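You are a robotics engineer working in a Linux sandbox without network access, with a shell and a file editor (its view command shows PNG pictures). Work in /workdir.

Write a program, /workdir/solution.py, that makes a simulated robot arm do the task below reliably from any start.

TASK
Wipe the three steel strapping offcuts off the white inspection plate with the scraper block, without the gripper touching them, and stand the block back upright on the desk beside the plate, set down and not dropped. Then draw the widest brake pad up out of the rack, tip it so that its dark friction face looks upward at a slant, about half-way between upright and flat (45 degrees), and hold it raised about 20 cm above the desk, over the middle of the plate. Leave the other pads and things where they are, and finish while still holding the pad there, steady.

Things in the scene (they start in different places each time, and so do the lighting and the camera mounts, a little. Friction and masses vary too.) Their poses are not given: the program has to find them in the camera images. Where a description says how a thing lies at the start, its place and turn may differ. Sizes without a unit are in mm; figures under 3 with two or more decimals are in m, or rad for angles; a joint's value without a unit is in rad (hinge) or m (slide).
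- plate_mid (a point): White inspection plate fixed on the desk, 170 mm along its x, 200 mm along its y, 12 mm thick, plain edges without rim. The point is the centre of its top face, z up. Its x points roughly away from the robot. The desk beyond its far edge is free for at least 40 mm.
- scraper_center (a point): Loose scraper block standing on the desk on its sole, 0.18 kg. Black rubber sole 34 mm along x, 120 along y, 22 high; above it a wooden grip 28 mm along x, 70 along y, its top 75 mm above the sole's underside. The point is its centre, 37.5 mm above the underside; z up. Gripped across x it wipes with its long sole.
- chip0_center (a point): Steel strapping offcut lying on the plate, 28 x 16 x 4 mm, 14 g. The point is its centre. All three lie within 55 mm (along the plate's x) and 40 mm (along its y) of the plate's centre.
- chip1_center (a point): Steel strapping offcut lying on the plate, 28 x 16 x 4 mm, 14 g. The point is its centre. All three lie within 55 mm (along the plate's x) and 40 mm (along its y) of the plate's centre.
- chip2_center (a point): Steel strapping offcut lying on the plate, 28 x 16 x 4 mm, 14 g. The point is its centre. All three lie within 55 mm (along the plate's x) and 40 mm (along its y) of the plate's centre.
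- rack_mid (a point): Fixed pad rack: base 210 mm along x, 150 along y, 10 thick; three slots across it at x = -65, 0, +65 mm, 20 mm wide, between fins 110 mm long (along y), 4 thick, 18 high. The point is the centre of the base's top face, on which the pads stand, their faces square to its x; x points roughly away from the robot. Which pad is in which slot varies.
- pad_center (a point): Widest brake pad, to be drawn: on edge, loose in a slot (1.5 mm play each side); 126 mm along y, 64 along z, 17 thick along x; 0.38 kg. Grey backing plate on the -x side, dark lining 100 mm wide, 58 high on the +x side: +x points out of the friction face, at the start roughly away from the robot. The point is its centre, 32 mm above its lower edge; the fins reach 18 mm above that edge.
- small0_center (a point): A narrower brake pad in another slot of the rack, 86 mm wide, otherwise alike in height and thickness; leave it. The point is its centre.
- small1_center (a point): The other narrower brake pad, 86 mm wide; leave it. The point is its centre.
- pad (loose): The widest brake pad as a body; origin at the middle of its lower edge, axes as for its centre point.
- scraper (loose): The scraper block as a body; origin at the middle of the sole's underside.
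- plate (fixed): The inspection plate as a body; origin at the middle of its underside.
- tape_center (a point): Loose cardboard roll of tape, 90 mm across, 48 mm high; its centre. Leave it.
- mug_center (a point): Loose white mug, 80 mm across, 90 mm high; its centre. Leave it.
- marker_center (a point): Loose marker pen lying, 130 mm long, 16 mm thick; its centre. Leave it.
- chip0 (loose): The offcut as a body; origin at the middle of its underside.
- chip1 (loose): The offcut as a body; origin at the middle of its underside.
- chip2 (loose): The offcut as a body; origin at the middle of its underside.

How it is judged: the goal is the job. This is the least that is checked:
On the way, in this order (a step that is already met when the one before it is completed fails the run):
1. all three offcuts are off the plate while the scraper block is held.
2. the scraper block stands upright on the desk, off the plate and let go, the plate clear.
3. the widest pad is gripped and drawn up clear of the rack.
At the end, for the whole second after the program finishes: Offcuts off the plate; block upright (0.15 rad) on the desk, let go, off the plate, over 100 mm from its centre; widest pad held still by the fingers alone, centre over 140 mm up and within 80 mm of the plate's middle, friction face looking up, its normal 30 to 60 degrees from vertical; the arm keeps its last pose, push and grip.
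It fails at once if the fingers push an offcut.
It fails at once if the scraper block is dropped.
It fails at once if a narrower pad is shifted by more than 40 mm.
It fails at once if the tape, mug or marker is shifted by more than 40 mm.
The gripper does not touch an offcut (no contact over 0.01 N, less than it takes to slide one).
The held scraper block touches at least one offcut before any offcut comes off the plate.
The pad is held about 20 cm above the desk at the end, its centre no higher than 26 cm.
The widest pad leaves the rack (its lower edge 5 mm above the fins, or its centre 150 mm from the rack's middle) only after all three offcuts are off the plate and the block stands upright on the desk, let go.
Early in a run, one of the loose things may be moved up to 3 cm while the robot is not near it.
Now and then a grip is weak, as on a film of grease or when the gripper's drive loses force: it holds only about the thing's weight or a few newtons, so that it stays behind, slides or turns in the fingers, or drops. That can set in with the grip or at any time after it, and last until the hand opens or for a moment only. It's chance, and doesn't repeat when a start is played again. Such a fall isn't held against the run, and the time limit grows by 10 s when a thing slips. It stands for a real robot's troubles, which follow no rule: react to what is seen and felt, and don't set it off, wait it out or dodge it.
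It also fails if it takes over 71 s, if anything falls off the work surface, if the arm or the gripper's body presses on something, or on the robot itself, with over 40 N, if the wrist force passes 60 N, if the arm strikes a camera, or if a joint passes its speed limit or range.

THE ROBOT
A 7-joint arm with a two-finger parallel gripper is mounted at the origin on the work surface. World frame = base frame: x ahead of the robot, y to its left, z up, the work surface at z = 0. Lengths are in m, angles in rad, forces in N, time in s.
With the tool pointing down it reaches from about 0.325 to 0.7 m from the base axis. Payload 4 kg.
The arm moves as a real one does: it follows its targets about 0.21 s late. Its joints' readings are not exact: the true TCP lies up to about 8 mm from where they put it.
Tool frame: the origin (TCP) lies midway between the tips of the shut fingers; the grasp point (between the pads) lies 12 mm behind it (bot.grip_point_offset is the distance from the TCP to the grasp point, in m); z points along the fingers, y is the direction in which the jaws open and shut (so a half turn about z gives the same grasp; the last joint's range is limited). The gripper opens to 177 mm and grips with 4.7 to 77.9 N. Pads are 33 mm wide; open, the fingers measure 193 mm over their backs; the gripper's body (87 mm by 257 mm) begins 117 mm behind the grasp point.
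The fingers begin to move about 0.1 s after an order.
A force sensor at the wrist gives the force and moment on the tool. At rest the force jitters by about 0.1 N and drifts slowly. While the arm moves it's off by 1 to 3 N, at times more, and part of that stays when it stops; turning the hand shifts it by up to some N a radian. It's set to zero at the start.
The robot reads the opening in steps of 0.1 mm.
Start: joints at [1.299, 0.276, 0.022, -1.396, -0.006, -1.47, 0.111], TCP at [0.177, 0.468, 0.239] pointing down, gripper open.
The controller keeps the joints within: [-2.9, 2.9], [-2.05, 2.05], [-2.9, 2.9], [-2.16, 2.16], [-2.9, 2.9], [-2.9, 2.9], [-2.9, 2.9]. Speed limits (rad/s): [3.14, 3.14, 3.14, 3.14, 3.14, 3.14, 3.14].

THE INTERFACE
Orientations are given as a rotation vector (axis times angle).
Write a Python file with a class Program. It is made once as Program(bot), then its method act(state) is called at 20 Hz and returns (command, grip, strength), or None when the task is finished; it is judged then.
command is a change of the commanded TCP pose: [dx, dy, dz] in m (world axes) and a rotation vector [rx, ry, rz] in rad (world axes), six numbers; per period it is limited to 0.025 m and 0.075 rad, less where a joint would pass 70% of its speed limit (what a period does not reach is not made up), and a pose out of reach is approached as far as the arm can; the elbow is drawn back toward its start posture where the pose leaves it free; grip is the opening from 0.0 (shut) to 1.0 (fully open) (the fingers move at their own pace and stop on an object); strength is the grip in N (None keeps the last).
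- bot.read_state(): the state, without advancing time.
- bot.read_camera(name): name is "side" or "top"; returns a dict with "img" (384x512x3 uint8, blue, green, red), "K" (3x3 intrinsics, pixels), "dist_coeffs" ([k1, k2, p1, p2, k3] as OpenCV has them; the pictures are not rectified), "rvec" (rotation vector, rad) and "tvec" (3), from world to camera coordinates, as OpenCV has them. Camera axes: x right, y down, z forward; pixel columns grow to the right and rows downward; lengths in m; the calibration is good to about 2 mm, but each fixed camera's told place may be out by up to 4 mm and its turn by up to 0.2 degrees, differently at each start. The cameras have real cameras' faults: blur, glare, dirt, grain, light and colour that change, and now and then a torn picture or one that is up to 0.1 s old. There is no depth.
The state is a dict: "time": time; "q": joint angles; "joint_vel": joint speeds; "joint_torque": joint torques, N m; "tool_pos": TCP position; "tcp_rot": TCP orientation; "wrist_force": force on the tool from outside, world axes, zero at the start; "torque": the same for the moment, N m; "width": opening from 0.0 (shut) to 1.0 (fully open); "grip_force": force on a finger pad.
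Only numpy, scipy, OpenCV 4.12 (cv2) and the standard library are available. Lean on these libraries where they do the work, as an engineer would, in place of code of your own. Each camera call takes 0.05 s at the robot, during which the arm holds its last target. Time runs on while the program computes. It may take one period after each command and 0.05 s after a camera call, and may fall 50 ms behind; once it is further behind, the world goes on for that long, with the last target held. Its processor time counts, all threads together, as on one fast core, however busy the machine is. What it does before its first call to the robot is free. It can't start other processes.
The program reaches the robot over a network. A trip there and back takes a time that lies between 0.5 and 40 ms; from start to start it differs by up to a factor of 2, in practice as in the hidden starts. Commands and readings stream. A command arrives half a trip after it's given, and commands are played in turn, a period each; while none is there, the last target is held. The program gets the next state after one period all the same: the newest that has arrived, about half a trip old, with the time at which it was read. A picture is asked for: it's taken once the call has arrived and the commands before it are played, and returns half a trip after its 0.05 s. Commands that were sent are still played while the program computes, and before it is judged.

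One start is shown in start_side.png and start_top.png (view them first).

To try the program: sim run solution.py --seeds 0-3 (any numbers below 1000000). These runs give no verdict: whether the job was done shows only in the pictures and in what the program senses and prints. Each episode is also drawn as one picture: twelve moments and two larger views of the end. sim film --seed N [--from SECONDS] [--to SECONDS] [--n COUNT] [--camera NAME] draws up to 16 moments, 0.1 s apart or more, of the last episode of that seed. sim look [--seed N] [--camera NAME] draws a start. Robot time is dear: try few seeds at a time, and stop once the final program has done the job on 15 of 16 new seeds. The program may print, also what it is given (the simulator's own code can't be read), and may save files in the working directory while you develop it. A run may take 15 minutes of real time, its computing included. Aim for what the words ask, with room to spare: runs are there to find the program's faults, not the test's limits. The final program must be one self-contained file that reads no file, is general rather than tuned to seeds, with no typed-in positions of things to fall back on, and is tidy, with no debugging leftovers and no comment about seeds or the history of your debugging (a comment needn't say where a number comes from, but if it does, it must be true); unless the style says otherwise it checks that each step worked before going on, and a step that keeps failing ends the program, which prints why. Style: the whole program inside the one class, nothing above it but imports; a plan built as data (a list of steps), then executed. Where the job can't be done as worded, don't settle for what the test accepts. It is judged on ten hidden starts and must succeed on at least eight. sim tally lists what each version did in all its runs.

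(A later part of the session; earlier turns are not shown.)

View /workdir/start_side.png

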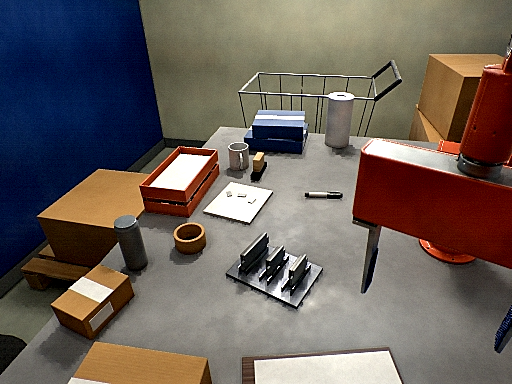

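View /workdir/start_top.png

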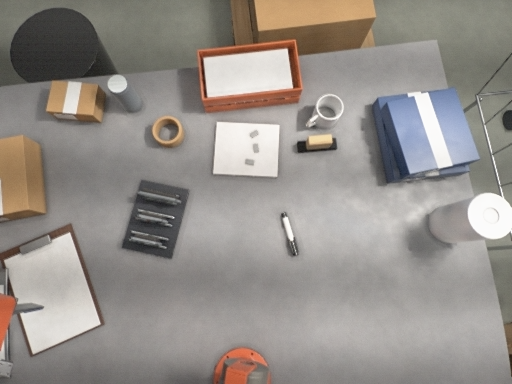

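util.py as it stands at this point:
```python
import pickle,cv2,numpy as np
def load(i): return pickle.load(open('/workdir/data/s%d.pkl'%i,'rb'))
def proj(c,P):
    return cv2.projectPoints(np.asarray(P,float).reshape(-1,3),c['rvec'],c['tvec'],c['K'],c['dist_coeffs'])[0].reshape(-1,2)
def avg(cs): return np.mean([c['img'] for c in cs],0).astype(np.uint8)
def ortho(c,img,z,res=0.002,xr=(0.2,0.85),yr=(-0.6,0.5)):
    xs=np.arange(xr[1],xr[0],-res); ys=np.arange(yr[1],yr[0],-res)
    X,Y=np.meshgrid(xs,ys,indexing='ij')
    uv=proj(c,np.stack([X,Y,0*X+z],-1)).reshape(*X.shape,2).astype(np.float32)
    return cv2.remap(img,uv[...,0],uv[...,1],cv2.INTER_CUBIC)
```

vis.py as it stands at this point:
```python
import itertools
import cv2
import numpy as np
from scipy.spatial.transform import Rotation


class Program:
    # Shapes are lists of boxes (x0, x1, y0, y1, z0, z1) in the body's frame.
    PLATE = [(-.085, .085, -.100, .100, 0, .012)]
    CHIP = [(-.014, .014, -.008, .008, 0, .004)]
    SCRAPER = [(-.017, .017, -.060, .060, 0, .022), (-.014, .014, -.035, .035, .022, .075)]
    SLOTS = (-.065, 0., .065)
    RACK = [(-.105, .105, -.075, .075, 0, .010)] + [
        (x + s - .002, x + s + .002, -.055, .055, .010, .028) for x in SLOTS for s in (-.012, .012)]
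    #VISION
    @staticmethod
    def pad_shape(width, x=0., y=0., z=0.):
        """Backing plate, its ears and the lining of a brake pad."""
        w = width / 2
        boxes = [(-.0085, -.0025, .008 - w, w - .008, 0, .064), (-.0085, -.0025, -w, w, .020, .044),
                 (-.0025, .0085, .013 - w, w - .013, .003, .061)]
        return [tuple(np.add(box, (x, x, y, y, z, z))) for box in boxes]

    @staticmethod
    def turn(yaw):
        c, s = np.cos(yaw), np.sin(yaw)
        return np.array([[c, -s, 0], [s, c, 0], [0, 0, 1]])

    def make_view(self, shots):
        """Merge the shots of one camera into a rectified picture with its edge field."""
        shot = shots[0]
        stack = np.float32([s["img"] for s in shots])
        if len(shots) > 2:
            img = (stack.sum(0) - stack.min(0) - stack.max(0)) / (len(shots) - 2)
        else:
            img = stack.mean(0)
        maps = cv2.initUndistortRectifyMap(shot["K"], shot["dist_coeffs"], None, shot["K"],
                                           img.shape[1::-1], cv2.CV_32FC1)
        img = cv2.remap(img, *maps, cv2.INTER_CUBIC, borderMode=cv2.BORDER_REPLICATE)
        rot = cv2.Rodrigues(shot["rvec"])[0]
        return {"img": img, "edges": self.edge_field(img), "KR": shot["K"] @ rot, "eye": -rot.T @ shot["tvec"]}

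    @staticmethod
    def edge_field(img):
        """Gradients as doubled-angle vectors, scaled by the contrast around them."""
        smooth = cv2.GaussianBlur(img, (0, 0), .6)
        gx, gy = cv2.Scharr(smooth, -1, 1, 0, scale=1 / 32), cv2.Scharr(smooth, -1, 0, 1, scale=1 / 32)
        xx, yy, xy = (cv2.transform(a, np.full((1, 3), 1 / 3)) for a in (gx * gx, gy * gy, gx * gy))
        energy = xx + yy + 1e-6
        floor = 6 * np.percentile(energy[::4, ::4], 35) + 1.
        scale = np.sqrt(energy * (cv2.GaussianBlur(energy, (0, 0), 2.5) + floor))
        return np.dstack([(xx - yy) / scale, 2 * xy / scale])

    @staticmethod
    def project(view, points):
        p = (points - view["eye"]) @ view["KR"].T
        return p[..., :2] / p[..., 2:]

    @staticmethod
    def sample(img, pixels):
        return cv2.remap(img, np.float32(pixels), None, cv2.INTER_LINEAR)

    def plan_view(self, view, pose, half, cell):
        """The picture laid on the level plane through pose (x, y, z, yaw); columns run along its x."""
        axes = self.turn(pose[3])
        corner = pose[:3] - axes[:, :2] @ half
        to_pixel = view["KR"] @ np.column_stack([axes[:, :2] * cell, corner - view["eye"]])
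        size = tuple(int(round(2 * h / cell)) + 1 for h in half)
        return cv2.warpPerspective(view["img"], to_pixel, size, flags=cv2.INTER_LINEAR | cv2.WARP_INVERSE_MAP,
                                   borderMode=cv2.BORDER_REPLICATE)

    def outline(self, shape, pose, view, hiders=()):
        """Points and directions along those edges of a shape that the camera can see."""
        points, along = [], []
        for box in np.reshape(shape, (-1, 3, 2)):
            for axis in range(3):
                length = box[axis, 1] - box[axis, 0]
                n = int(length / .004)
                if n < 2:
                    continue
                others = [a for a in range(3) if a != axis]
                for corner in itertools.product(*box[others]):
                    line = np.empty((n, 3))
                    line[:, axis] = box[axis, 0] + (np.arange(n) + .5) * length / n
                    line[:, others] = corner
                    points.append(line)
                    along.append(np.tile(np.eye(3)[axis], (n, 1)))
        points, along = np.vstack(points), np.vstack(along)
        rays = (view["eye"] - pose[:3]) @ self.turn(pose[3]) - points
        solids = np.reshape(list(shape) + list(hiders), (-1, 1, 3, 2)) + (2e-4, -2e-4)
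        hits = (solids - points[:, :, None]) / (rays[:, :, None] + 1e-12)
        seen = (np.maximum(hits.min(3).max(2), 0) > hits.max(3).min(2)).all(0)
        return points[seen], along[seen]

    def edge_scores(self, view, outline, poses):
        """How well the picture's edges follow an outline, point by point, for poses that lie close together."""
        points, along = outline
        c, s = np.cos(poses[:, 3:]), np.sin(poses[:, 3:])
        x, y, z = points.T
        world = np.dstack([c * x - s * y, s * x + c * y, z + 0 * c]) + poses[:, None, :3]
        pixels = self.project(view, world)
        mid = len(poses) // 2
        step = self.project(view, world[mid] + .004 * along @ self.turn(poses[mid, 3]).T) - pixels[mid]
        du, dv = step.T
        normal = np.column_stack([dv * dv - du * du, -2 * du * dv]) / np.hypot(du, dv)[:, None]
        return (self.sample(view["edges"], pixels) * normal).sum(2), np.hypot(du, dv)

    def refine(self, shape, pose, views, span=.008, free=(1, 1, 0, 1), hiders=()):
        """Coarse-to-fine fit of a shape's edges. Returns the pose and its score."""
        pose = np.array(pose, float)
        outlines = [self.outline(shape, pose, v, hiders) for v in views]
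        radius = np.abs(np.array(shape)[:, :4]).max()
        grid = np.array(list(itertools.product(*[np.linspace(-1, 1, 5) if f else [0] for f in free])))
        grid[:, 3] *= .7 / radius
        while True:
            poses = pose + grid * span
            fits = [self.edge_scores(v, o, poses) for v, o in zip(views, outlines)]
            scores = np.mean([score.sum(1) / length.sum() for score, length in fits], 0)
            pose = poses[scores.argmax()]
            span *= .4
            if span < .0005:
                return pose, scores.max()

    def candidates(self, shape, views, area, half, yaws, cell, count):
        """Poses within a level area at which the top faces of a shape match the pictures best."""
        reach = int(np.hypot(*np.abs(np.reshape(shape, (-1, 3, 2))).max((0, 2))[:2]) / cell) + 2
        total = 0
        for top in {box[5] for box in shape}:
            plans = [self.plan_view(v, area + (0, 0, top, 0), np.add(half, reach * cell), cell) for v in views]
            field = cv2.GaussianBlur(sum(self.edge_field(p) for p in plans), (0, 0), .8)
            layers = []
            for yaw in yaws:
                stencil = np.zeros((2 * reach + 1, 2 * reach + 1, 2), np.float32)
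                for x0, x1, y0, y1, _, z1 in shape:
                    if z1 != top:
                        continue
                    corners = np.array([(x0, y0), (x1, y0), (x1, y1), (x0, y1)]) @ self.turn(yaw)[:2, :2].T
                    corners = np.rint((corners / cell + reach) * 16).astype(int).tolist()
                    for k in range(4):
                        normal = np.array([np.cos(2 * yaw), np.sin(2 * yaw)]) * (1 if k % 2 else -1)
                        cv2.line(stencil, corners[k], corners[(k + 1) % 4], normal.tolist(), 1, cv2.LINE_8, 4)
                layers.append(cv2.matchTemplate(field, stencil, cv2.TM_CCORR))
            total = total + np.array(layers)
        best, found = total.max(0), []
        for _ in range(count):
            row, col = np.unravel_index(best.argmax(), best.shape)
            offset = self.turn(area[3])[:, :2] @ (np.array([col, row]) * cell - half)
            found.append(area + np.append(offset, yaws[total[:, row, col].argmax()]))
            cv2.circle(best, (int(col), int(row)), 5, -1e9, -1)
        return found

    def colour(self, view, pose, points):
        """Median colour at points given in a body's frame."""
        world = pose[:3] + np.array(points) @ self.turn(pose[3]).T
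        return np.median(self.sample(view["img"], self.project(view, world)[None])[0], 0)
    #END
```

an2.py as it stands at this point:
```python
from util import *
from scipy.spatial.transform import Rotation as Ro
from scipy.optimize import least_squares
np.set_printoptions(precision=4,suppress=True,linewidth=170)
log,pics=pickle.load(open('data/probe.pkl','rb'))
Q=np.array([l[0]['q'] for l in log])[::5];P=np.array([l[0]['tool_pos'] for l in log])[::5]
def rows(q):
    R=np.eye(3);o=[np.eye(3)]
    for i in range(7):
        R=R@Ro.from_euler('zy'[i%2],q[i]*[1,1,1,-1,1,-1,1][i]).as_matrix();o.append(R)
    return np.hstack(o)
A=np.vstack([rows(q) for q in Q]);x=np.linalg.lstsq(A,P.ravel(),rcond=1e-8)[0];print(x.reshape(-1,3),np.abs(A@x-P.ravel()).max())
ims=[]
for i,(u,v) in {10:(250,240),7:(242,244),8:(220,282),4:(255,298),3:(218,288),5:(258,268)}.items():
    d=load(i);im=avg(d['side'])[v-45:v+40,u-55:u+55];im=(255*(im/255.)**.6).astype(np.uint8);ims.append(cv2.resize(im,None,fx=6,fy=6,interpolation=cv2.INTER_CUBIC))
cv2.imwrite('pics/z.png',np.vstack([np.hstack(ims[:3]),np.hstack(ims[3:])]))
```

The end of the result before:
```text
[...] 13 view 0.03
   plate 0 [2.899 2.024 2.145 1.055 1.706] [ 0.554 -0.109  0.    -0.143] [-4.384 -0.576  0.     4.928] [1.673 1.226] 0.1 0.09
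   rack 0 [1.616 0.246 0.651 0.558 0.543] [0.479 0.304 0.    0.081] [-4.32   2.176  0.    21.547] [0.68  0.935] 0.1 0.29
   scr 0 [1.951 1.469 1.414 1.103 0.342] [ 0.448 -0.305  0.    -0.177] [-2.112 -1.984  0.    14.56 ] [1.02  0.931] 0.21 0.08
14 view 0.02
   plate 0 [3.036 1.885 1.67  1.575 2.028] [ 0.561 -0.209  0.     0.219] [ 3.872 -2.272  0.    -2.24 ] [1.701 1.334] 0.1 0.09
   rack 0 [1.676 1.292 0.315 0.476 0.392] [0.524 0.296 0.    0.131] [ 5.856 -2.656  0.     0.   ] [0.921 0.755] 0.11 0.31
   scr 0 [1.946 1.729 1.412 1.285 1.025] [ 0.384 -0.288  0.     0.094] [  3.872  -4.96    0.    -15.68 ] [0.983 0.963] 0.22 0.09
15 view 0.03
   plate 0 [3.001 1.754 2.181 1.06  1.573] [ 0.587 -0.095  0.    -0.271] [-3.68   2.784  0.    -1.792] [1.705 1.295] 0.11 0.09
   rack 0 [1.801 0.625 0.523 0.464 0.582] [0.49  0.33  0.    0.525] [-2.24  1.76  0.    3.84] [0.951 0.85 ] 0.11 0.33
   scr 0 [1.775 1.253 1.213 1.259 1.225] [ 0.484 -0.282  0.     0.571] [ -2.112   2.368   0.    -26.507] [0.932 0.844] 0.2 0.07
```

```bash
cd /workdir; python3 - <<'E'
s=open('vis.py').read()
s=s.replace('''        stack = np.float32([s["img"] for s in shots])
        if len(shots) > 2:
            img = (stack.sum(0) - stack.min(0) - stack.max(0)) / (len(shots) - 2)
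        else:
            img = stack.mean(0)
''','''        img = np.mean([s["img"] for s in shots], 0, dtype=np.float32)
''')
s=s[:s.index("    def colour(")]+'''    def colours(self, view, pose, points):
        """Colours at points given in a body's frame."""
        world = pose[:3] + np.array(points) @ self.turn(pose[3]).T
        return self.sample(view["img"], self.project(view, world)[None])[0]

    @staticmethod
    def ring(hx, hy, z):
        """Points around a level rectangle."""
        t, one = np.linspace(-.8, .8, 7), np.ones(7)
        x, y = np.concatenate([t, t, one, -one]), np.concatenate([one, -one, t, t])
        return np.column_stack([x * hx, y * hy, np.full(28, z)])

    def plate_look(self, view, pose):
        """1 if the outline is brighter inside than outside all the way round."""
        inner = self.colours(view, pose, self.ring(.078, .093, .012)).mean(1)
        outer = self.colours(view, pose, self.ring(.094, .109, .012)).mean(1)
        return np.tanh((inner - outer) / 5).mean()

    def rack_look(self, view, pose):
        """1 if the outline is darker inside than outside all the way round."""
        inner = self.colours(view, pose, self.ring(.098, .068, .010)).mean(1)
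        outer = self.colours(view, pose, self.ring(.120, .095, .005)).mean(1)
        return .5 * np.tanh((outer - inner) / 15).mean()

    def scraper_look(self, view, pose):
        """1 for a wood-coloured grip on a much darker sole."""
        grip = np.median(self.colours(view, pose, self.ring(.007, .026, .075)), 0)
        desk = np.median(self.colours(view, pose, self.ring(.050, .090, 0)), 0)
        ends = self.colours(view, pose, [(x, y, .022) for x in (-.008, 0, .008) for y in (-.052, .052)])
        warmth = [(c[2] - c[0]) / (c[2] + c[0] + 20) for c in (grip, desk)]
        wood = np.clip((warmth[0] - warmth[1]) / .12, 0, 1)
        black = np.clip((1 - np.percentile(ends.max(1), 30) / (grip.max() + 1)) / .5, 0, 1)
        return wood * black

    def locate(self, shape, look, views, area, half, yaws, coarse=None):
        """The best match of a shape within an area: its pose as each camera has it, and their scores."""
        guesses = [pose for view in views
                   for pose in self.candidates(coarse or shape, [view], area, half, yaws, .004, 8)]
        guesses.sort(key=lambda pose: -sum(look(view, pose) for view in views))
        best = None
        for guess in guesses[:4]:
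            fits = [self.refine(shape, guess, [view]) for view in views]
            scores = np.array([score + look(view, pose) for view, (pose, score) in zip(views, fits)])
            if best is None or scores.sum() > best[1].sum():
                best = np.array([pose for pose, _ in fits]), scores
        return best

    def silhouettes(self, view, pose, boxes, origin, size, zoom=3):
        """Per-pixel cover of each class of face, for boxes given as (class, box)."""
        faces = []
        eye = (view["eye"] - pose[:3]) @ self.turn(pose[3])
        for kind, box in boxes:
            box = np.reshape(box, (3, 2))
            gap = np.abs(np.clip(eye, box[:, 0], box[:, 1]) - eye)
            for axis in range(3):
                side = int(eye[axis] > box[axis, 1])
                if side or eye[axis] < box[axis, 0]:
                    a, b = [k for k in range(3) if k != axis]
                    quad = np.full((4, 3), box[axis, side])
                    quad[:, a], quad[:, b] = box[a, [0, 1, 1, 0]], box[b, [0, 0, 1, 1]]
                    faces.append((kind > 0, -gap[0], box[2, 1], 1 + 3 * kind + axis, quad))
        labels = np.zeros((size[1] * zoom, size[0] * zoom), np.uint8)
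        for *_, label, quad in sorted(faces, key=lambda face: face[:3]):
            pixels = self.project(view, pose[:3] + quad @ self.turn(pose[3]).T)
            cv2.fillConvexPoly(labels, np.int32(((pixels - origin + .5) * zoom - .5) * 16), label, cv2.LINE_8, 4)
        cover = [cv2.resize(np.float32(labels == k), size, interpolation=cv2.INTER_AREA) for k in range(13)]
        return np.dstack([cv2.GaussianBlur(c, (0, 0), .6) for c in cover])

    def slot_evidence(self, view, rack):
        """For each slot, how much better the picture is explained with the widest pad standing in it."""
        hull = [(x, y, z) for x in (-.085, .085) for y in (-.07, .07) for z in (.01, .08)]
        pixels = self.project(view, rack[:3] + np.array(hull) @ self.turn(rack[3]).T)
        x, y, w, h = cv2.boundingRect(np.int32(pixels))
        patch = np.sqrt(np.maximum(view["img"][y:y + h, x:x + w], 0))
        covers = []
        for wide in self.SLOTS:
            boxes = [(0, self.RACK[0])] + [(1, fin) for fin in self.RACK[1:]]
            for slot in self.SLOTS:
                boxes += zip((2, 2, 3), self.pad_shape(.126 if slot == wide else .086, slot, 0, .010))
            covers.append(self.silhouettes(view, rack, boxes, (x, y), (w, h)))
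        telling = np.ptp(covers, axis=0).max(2) > .25
        used = cv2.dilate(np.uint8(telling), np.ones((3, 3))) > 0
        errors = []
        for cover in covers:
            fit = np.linalg.lstsq(cover[used], patch[used], rcond=1e-3)[0]
            errors.append(np.mean((cover[used] @ fit - patch[used]) ** 2))
        return np.log(max(errors) / np.array(errors))
    #END
'''
open('vis.py','w').write(s)
E
cat > tv.py <<'E'
from util import *
from vis import Program
import time,sys
np.set_printoptions(precision=3,suppress=True,linewidth=190)
cv2.setNumThreads(1)
P=Program(); tiles=[];res={}
def draw(im,v,shape,pose,col,k):
    pts,_=P.outline(shape,pose,v)
    for u in P.project(v,pose[:3]+pts@P.turn(pose[3]).T): cv2.circle(im,tuple(np.rint((u+.5)*k-.5).astype(int)),0,col,-1)
for i in range(16):
    d=load(i);t=time.process_time()
    V=[P.make_view(d[c]) for c in ('top','side')]
    o={}
    for name,shape,cs,look in (('plate',P.PLATE,P.PLATE,P.plate_look),('rack',P.RACK,P.RACK[:1],P.rack_look),('scr',P.SCRAPER,P.SCRAPER,P.scraper_look)):
        t=time.process_time()
        ps,sc=P.locate(shape,look,V,np.array([.52,0,0,0]),np.array([.26,.6]),np.arange(-.8,.81,.08),cs);o[name]=ps
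        print(i,name,ps[0],(ps[1]-ps[0])*1000,sc,round(time.process_time()-t,2))
    t=time.process_time()
    print('      slots',[P.slot_evidence(v,r) for v,r in zip(V,o['rack'])],round(time.process_time()-t,2))
    res[i]=o
    ims=[]
    for v,p in zip(V,o['plate']): ims.append(P.plan_view(v,p+(0,0,.014,0),np.array([.11,.12]),.001))
    tiles.append(np.hstack(ims).clip(0,255).astype(np.uint8))
cv2.imwrite('pics/z.png',np.vstack([np.hstack(tiles[r*4:r*4+4]) for r in range(4)]))
pickle.dump(res,open('data/res.pkl','wb'))
E
OMP_NUM_THREADS=1 python3 tv.py
```

View /workdir/pics/z.png

```text
0 plate [ 0.626 -0.111  0.     0.271] [ 1.856 -5.28   0.    -2.688] [2.708 2.259] 0.26
0 rack [0.502 0.124 0.    0.212] [ 3.36  -4.256  0.    -4.267] [1.451 1.387] 0.43
0 scr [ 0.399 -0.459  0.    -0.096] [ 2.112 -5.28   0.     7.467] [1.934 1.876] 0.48
      slots [array([0.088, 0.672, 0.   ], dtype=float32), array([0.127, 0.47 , 0.   ], dtype=float32)] 0.01
1 plate [ 0.488 -0.123  0.    -0.292] [-5.6    6.016  0.     8.512] [2.686 2.135] 0.27
1 rack [ 0.439  0.121  0.    -0.074] [ -3.424   2.08    0.    -13.227] [1.489 1.204] 0.46
1 scr [ 0.622 -0.312  0.     0.334] [ -7.712   4.48    0.    -88.853] [2.009 1.983] 0.44
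      slots [array([0.017, 0.275, 0.   ], dtype=float32), array([0.062, 0.599, 0.   ], dtype=float32)] 0.01
2 plate [ 0.472 -0.149  0.    -0.025] [1.6  4.96 0.   0.  ] [2.71  2.361] 0.28
2 rack [0.567 0.2   0.    0.335] [ 4.64  10.656  0.    -2.773] [1.196 1.309] 0.41
2 scr [ 0.392 -0.365  0.    -0.016] [ 5.024  7.616  0.    72.8  ] [1.942 1.995] 0.45
      slots [array([0.   , 0.209, 0.023], dtype=float32), array([0.113, 0.51 , 0.   ], dtype=float32)] 0.01
3 plate [ 0.532 -0.203  0.     0.052] [-0.512  0.768  0.     4.48 ] [2.669 2.317] 0.27
3 rack [ 0.557  0.29   0.    -0.034] [3.776 4.544 0.    8.533] [1.169 1.194] 0.44
3 scr [ 0.422 -0.439  0.    -0.13 ] [ 0.256 -5.12   0.    18.667] [1.942 1.844] 0.47
      slots [array([0.071, 0.   , 0.166], dtype=float32), array([0.021, 0.   , 0.683], dtype=float32)] 0.02
4 plate [ 0.553  0.046  0.    -0.13 ] [ 0.     6.016  0.    -1.792] [2.684 1.977] 0.27
4 rack [ 0.481  0.292  0.    -0.112] [ 1.12   1.632  0.    -1.493] [1.373 1.416] 0.47
4 scr [ 0.55  -0.373  0.    -0.367] [ 2.784  0.64   0.    29.493] [2.03  0.921] 0.45
      slots [array([0.383, 0.   , 0.006], dtype=float32), array([0.678, 0.065, 0.   ], dtype=float32)] 0.01
5 plate [ 0.529 -0.12   0.    -0.257] [ 3.744  7.616  0.    10.08 ] [2.71  2.309] 0.29
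5 rack [ 0.489  0.174  0.    -0.287] [2.976 5.856 0.    3.413] [1.511 1.048] 0.45
5 scr [ 0.469 -0.303  0.     0.034] [ 4.96   6.848  0.    -8.213] [1.964 1.812] 0.45
      slots [array([0.076, 0.   , 1.102], dtype=float32), array([0.   , 0.028, 0.708], dtype=float32)] 0.02
6 plate [ 0.632  0.007  0.    -0.071] [ 2.144  1.536  0.    -4.032] [2.673 2.318] 0.28
6 rack [0.557 0.314 0.    0.158] [ 3.68   2.656  0.    -2.56 ] [1.519 1.434] 0.43
6 scr [ 0.404 -0.292  0.    -0.217] [ 1.76  -1.216  0.    -7.84 ] [2.009 1.38 ] 0.45
      slots [array([1.225, 0.   , 0.06 ], dtype=float32), array([0.711, 0.033, 0.   ], dtype=float32)] 0.02
7 plate [ 0.54  -0.094  0.    -0.162] [4.128 4.    0.    8.512] [2.693 2.183] 0.28
7 rack [ 0.556  0.143  0.    -0.502] [4.832 4.256 0.    3.84 ] [1.385 1.034] 0.43
7 scr [ 0.599 -0.332  0.     0.381] [  4.     -0.704   0.    -18.667] [1.929 1.791] 0.46
      slots [array([0.266, 0.   , 0.02 ], dtype=float32), array([0.505, 0.   , 0.039], dtype=float32)] 0.02
8 plate [0.566 0.006 0.    0.169] [-2.496 -2.4    0.     2.912] [2.698 2.419] 0.26
8 rack [ 0.597  0.265  0.    -0.102] [-1.792 -2.56   0.     2.773] [1.612 1.204] 0.43
8 scr [ 0.422 -0.447  0.    -0.298] [-0.64  -7.36   0.    29.867] [1.941 1.376] 0.44
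      slots [array([0.019, 1.045, 0.   ], dtype=float32), array([0.   , 0.588, 0.03 ], dtype=float32)] 0.02
9 plate [ 0.508 -0.045  0.     0.164] [-3.744 11.328  0.     5.824] [2.471 2.272] 0.26
9 rack [0.596 0.277 0.    0.343] [-6.912  7.488  0.     1.707] [1.434 1.325] 0.43
9 scr [ 0.4   -0.474  0.    -0.319] [ 0.    14.848  0.    22.027] [1.638 1.856] 0.44
      slots [array([0.002, 0.   , 0.258], dtype=float32), array([0.07 , 0.   , 0.486], dtype=float32)] 0.01
10 plate [ 0.579 -0.197  0.    -0.279] [ 8.96  -0.384  0.     1.12 ] [0.932 2.171] 0.25
10 rack [ 0.529  0.133  0.    -0.242] [ 8.256 -1.344  0.    -2.56 ] [1.555 1.143] 0.44
10 scr [ 0.421 -0.283  0.     0.01 ] [12.896 -3.456  0.    60.48 ] [0.949 1.034] 0.48
      slots [array([0.001, 0.   , 0.434], dtype=float32), array([0.038, 0.   , 0.629], dtype=float32)] 0.01
11 plate [ 0.652 -0.003  0.    -0.215] [-2.4    8.96   0.     7.168] [2.672 2.277] 0.27
11 rack [0.577 0.288 0.    0.296] [-2.4    6.784  0.     4.267] [1.433 1.424] 0.44
11 scr [ 0.421 -0.269  0.     0.019] [0.256 6.176 0.    2.987] [2.027 1.934] 0.45
      slots [array([0.   , 0.09 , 1.098], dtype=float32), array([0.   , 0.088, 0.382], dtype=float32)] 0.01
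12 plate [ 0.48   0.063  0.    -0.195] [1.024 0.384 0.    6.72 ] [2.697 2.181] 0.28
12 rack [0.549 0.35  0.    0.437] [-0.224  1.408  0.    14.08 ] [1.458 1.408] 0.41
12 scr [ 0.515 -0.362  0.    -0.049] [ 6.304 -1.888  0.    29.867] [1.939 1.831] 0.43
      slots [array([0.946, 0.   , 0.036], dtype=float32), array([0.544, 0.027, 0.   ], dtype=float32)] 0.02
13 plate [ 0.554 -0.109  0.    -0.143] [-4.384 -0.576  0.     4.928] [2.68  2.226] 0.27
13 rack [0.48  0.305 0.    0.083] [-4.576  1.92   0.    19.84 ] [1.077 1.401] 0.46
13 scr [ 0.448 -0.305  0.    -0.176] [-1.856 -1.984  0.    13.067] [2.026 1.931] 0.45
      slots [array([0.132, 0.   , 0.012], dtype=float32), array([0.626, 0.084, 0.   ], dtype=float32)] 0.01
14 plate [ 0.561 -0.209  0.     0.219] [ 3.616 -2.272  0.    -2.24 ] [2.701 2.336] 0.27
14 rack [0.524 0.296 0.    0.131] [ 5.856 -2.656  0.     0.   ] [1.411 1.198] 0.44
14 scr [ 0.384 -0.288  0.     0.094] [  3.872  -5.088   0.    -18.667] [1.984 1.664] 0.46
      slots [array([0.   , 0.024, 0.505], dtype=float32), array([0.069, 0.   , 0.533], dtype=float32)] 0.02
15 plate [ 0.587 -0.095  0.    -0.271] [-3.68   2.784  0.    -1.792] [2.706 2.295] 0.27
15 rack [0.49  0.33  0.    0.525] [-2.24   1.76   0.     2.133] [1.439 0.791] 0.44
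15 scr [ 0.484 -0.282  0.     0.571] [ -2.112   2.112   0.    -25.013] [1.932 1.845] 0.47
      slots [array([0.548, 0.   , 0.078], dtype=float32), array([0.425, 0.   , 0.018], dtype=float32)] 0.02
```

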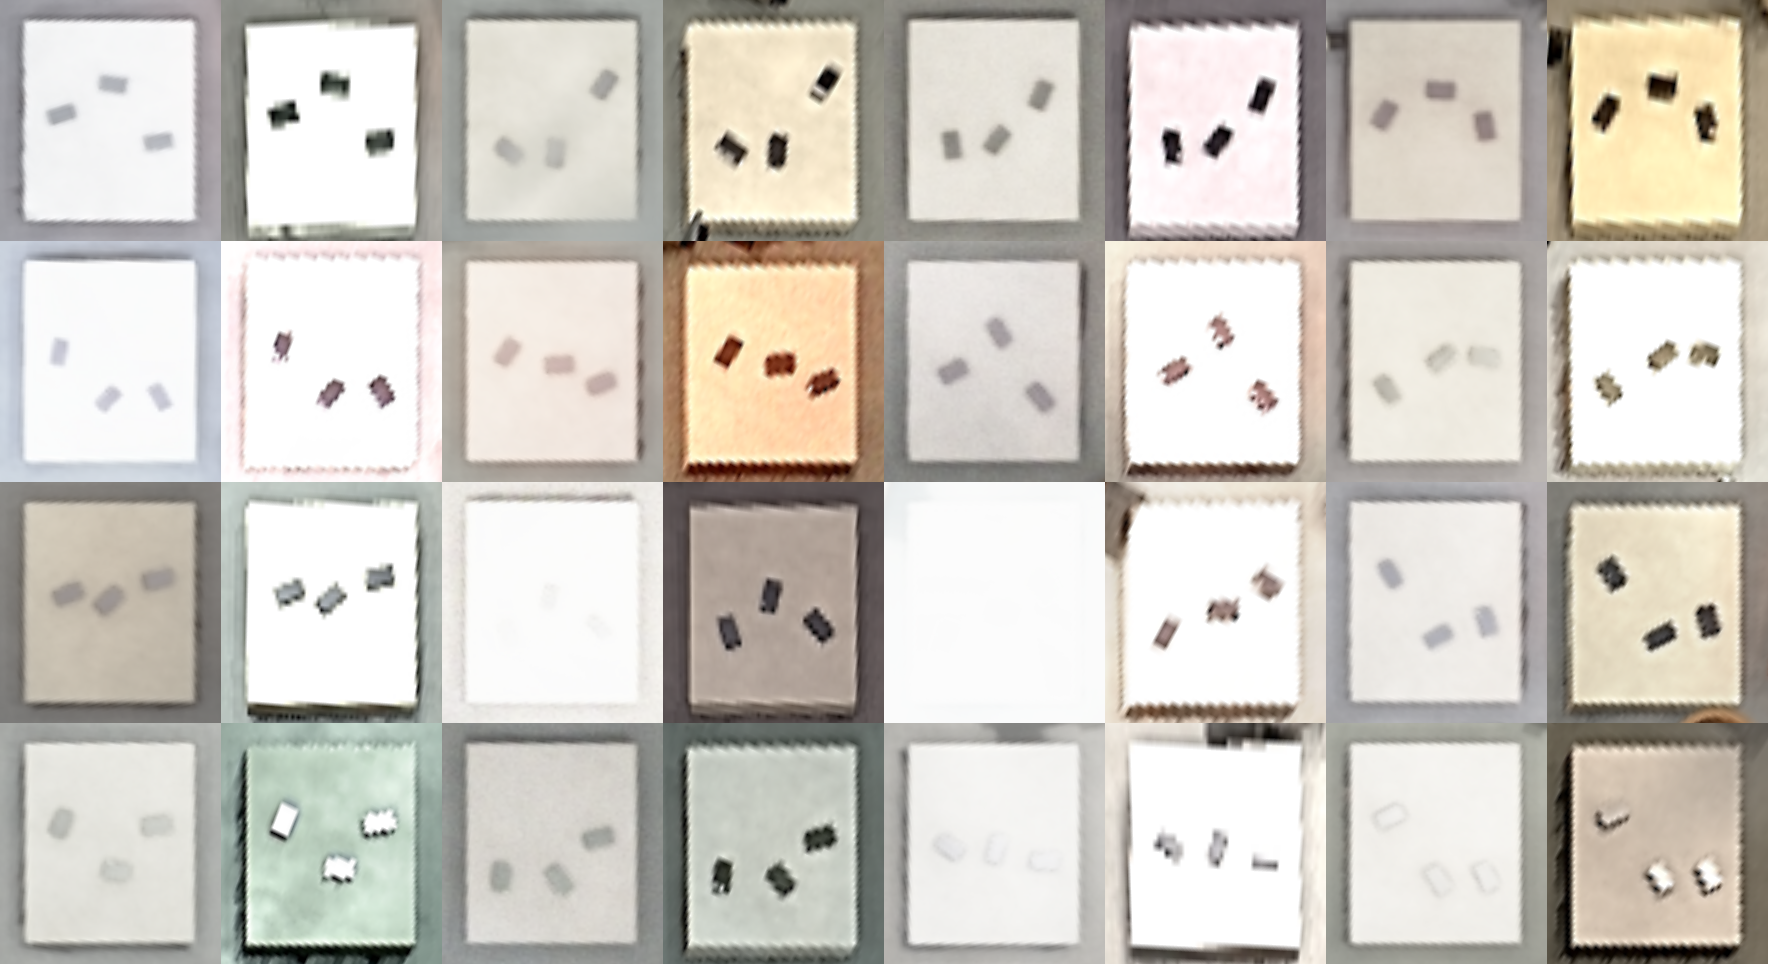

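```bash
cd /workdir; cat > kin.py <<'E'
from util import *
from scipy.spatial.transform import Rotation as Ro
np.set_printoptions(precision=2,suppress=True,linewidth=170)
L=np.array([[0,.0656,.2339],[0,-.0658,.4486],[0,-.0526,.3754],[0,0,.3888]])
OFF=np.array([[0,0,.117],[0,.0328,.1169],[0,.0328,.2243],[0,-.0329,.2243],[0,-.0329,.1877],[0,-.0263,.1877],[0,-.0263,.1944],[0,0,.1944]])
SG=[1,1,1,-1,1,-1,1];Q0=np.array([1.299,0.276,0.022,-1.396,-0.006,-1.47,0.111]);LIM=np.array([2.9,2.05,2.9,2.16,2.9,2.9,2.9])
def fk(q):
    R=np.eye(3);o=[OFF[0]];ax=[]
    for i in range(7):
        c,s=np.cos(q[i]*SG[i]),np.sin(q[i]*SG[i])
        ax.append(R[:,2 if i%2==0 else 1]*SG[i])
        R=R@(np.array([[c,-s,0],[s,c,0],[0,0,1]]) if i%2==0 else np.array([[c,0,s],[0,1,0],[-s,0,c]]))
        o.append(R@OFF[i+1])
    return o,ax,R@np.diag([-1,-1,1.])
def pos(q): return sum(fk(q)[0])
def step(q,p,R):
    for _ in range(3):
        o,ax,Rq=fk(q)
        J=np.array([np.r_[np.cross(ax[i],sum(o[i+1:])),ax[i]] for i in range(7)]).T
        e=np.r_[p-sum(o),Ro.from_matrix(R@Rq.T).as_rotvec()]
        Ji=J.T@np.linalg.inv(J@J.T+1e-4*np.eye(6))
        q=np.clip(q+Ji@e+.05*(np.eye(7)-Ji@J)@(Q0-q),-LIM,LIM)
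    return q
def go(q,p,R,n=30):
    p0=pos(q);R0=fk(q)[2];rv=Ro.from_matrix(R@R0.T).as_rotvec();m=np.zeros(7);v=0
    for a in np.linspace(0,1,n):
        q1=step(q,p0+a*(p-p0),Ro.from_rotvec(a*rv).as_matrix()@R0);v=max(v,np.abs(q1-q).max()*n);q=q1;m=np.maximum(m,np.abs(q))
    return q,(LIM-m).min(),v,np.linalg.norm(pos(q)-p)
def down(yaw,tilt=0): return (Ro.from_euler('z',yaw)*Ro.from_euler('y',-tilt)).as_matrix()@np.array([[0,1,0],[1,0,0],[0,0,-1.]])
if __name__=='__main__':
  for pl in ((.47,-.15),(.48,.06),(.65,0),(.56,-.21)):
    q=go(Q0,np.array([.5,.25,.15]),down(.1))[0]
    for phi in (-1.2,-.9,-.6,0,.6,.9,1.2):
        print(pl,phi,*[np.round(a,2) for a in go(q,np.array([*pl,.2]),down(np.arctan2(pl[1],pl[0])+phi,np.pi/4))])
E
python3 kin.py
cat > tv2.py <<'E'
from util import *
from vis import Program
np.set_printoptions(precision=3,suppress=True,linewidth=190)
P=Program();res=pickle.load(open('data/res.pkl','rb'));tiles=[]
for i in range(16):
    d=load(i);V=[P.make_view(d[c]) for c in ('top','side')]
    ims=[]
    for v in V:
        w=dict(v,img=np.linalg.norm(v['edges'],axis=2))
        ims.append(P.plan_view(w,np.array([.55,0,0,-np.pi/2]),np.array([.7,.3]),.003)[::-1])
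    tiles.append((np.vstack(ims)*150).clip(0,255).astype(np.uint8))
cv2.imwrite('pics/z.png',np.vstack([np.hstack(tiles[r*4:r*4+4]) for r in range(4)]))
E
python3 tv2.py
```

View /workdir/pics/z.png

```text
(0.47, -0.15) -1.2 [ 0.81  0.5  -0.63 -1.76 -0.53 -1.17  0.43] 0.37 1.85 0.0
(0.47, -0.15) -0.9 [ 0.92  0.31 -0.64 -2.   -0.75 -0.99  0.4 ] 0.16 1.77 0.0
(0.47, -0.15) -0.6 [ 0.94  0.09 -0.63 -2.16 -1.   -0.84  0.35] 0.0 1.84 0.03
(0.47, -0.15) 0 [ 0.73 -0.35 -0.65 -2.16 -1.14 -0.49 -0.34] 0.0 2.12 0.18
(0.47, -0.15) 0.6 [-0.07  0.1  -0.68 -1.97  0.99 -0.89 -2.9 ] 0.0 5.08 0.0
(0.47, -0.15) 0.9 [-0.58  0.2  -0.26 -1.84  0.92 -1.18 -2.9 ] 0.0 3.74 0.0
(0.47, -0.15) 1.2 [-0.93  0.29  0.16 -1.69  0.76 -1.34 -2.9 ] 0.0 3.56 0.0
(0.48, 0.06) -1.2 [ 1.15  0.42 -0.46 -1.81 -0.63 -1.22  0.52] 0.35 1.91 0.0
(0.48, 0.06) -0.9 [ 1.19  0.22 -0.42 -2.05 -0.83 -1.06  0.47] 0.11 1.93 0.0
(0.48, 0.06) -0.6 [ 1.18  0.01 -0.41 -2.16 -1.03 -0.89  0.37] 0.0 2.07 0.06
(0.48, 0.06) 0 [ 0.9  -0.38 -0.44 -2.16 -0.99 -0.44 -0.48] 0.0 2.26 0.21
(0.48, 0.06) 0.6 [ 0.29  0.06 -0.6  -2.    0.95 -0.88 -2.9 ] 0.0 3.58 0.0
(0.48, 0.06) 0.9 [-0.22  0.17 -0.19 -1.87  0.9  -1.17 -2.9 ] 0.0 3.21 0.0
(0.48, 0.06) 1.2 [-0.59  0.26  0.26 -1.73  0.74 -1.32 -2.9 ] 0.0 3.2 0.0
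(0.65, 0) -1.2 [ 0.77  0.73 -0.47 -1.33 -0.51 -1.21  0.23] 0.66 1.54 0.0
(0.65, 0) -0.9 [ 0.85  0.58 -0.53 -1.62 -0.63 -0.9   0.12] 0.52 1.43 0.0
(0.65, 0) -0.6 [ 0.89  0.45 -0.61 -1.84 -0.74 -0.59 -0.02] 0.32 1.63 0.0
(0.65, 0) 0 [ 0.4   0.18 -0.29 -2.01 -0.23 -0.18 -1.22] 0.15 1.44 0.0
(0.65, 0) 0.6 [-0.21  0.29 -0.08 -1.7   0.9  -0.81 -2.9 ] 0.0 2.79 0.0
(0.65, 0) 0.9 [-0.49  0.4   0.19 -1.53  0.78 -1.05 -2.9 ] 0.0 2.72 0.0
(0.65, 0) 1.2 [-0.72  0.54  0.57 -1.34  0.52 -1.25 -2.9 ] 0.0 3.4 0.0
(0.56, -0.21) -1.2 [ 0.55  0.68 -0.59 -1.48 -0.47 -1.16  0.25] 0.53 1.61 0.0
(0.56, -0.21) -0.9 [ 0.66  0.53 -0.66 -1.74 -0.6  -0.87  0.16] 0.39 1.46 0.0
(0.56, -0.21) -0.6 [ 0.73  0.39 -0.75 -1.96 -0.76 -0.59  0.05] 0.2 1.48 0.0
(0.56, -0.21) 0 [ 0.36  0.12 -0.58 -2.11 -0.33 -0.16 -1.1 ] 0.05 1.65 0.0
(0.56, -0.21) 0.6 [-0.42  0.24 -0.31 -1.79  0.98 -0.86 -2.9 ] 0.0 3.35 0.0
(0.56, -0.21) 0.9 [-0.76  0.33  0.   -1.64  0.87 -1.1  -2.9 ] 0.0 3.23 0.0
(0.56, -0.21) 1.2 [-1.05  0.45  0.42 -1.47  0.64 -1.27 -2.9 ] 0.0 3.45 0.0
```

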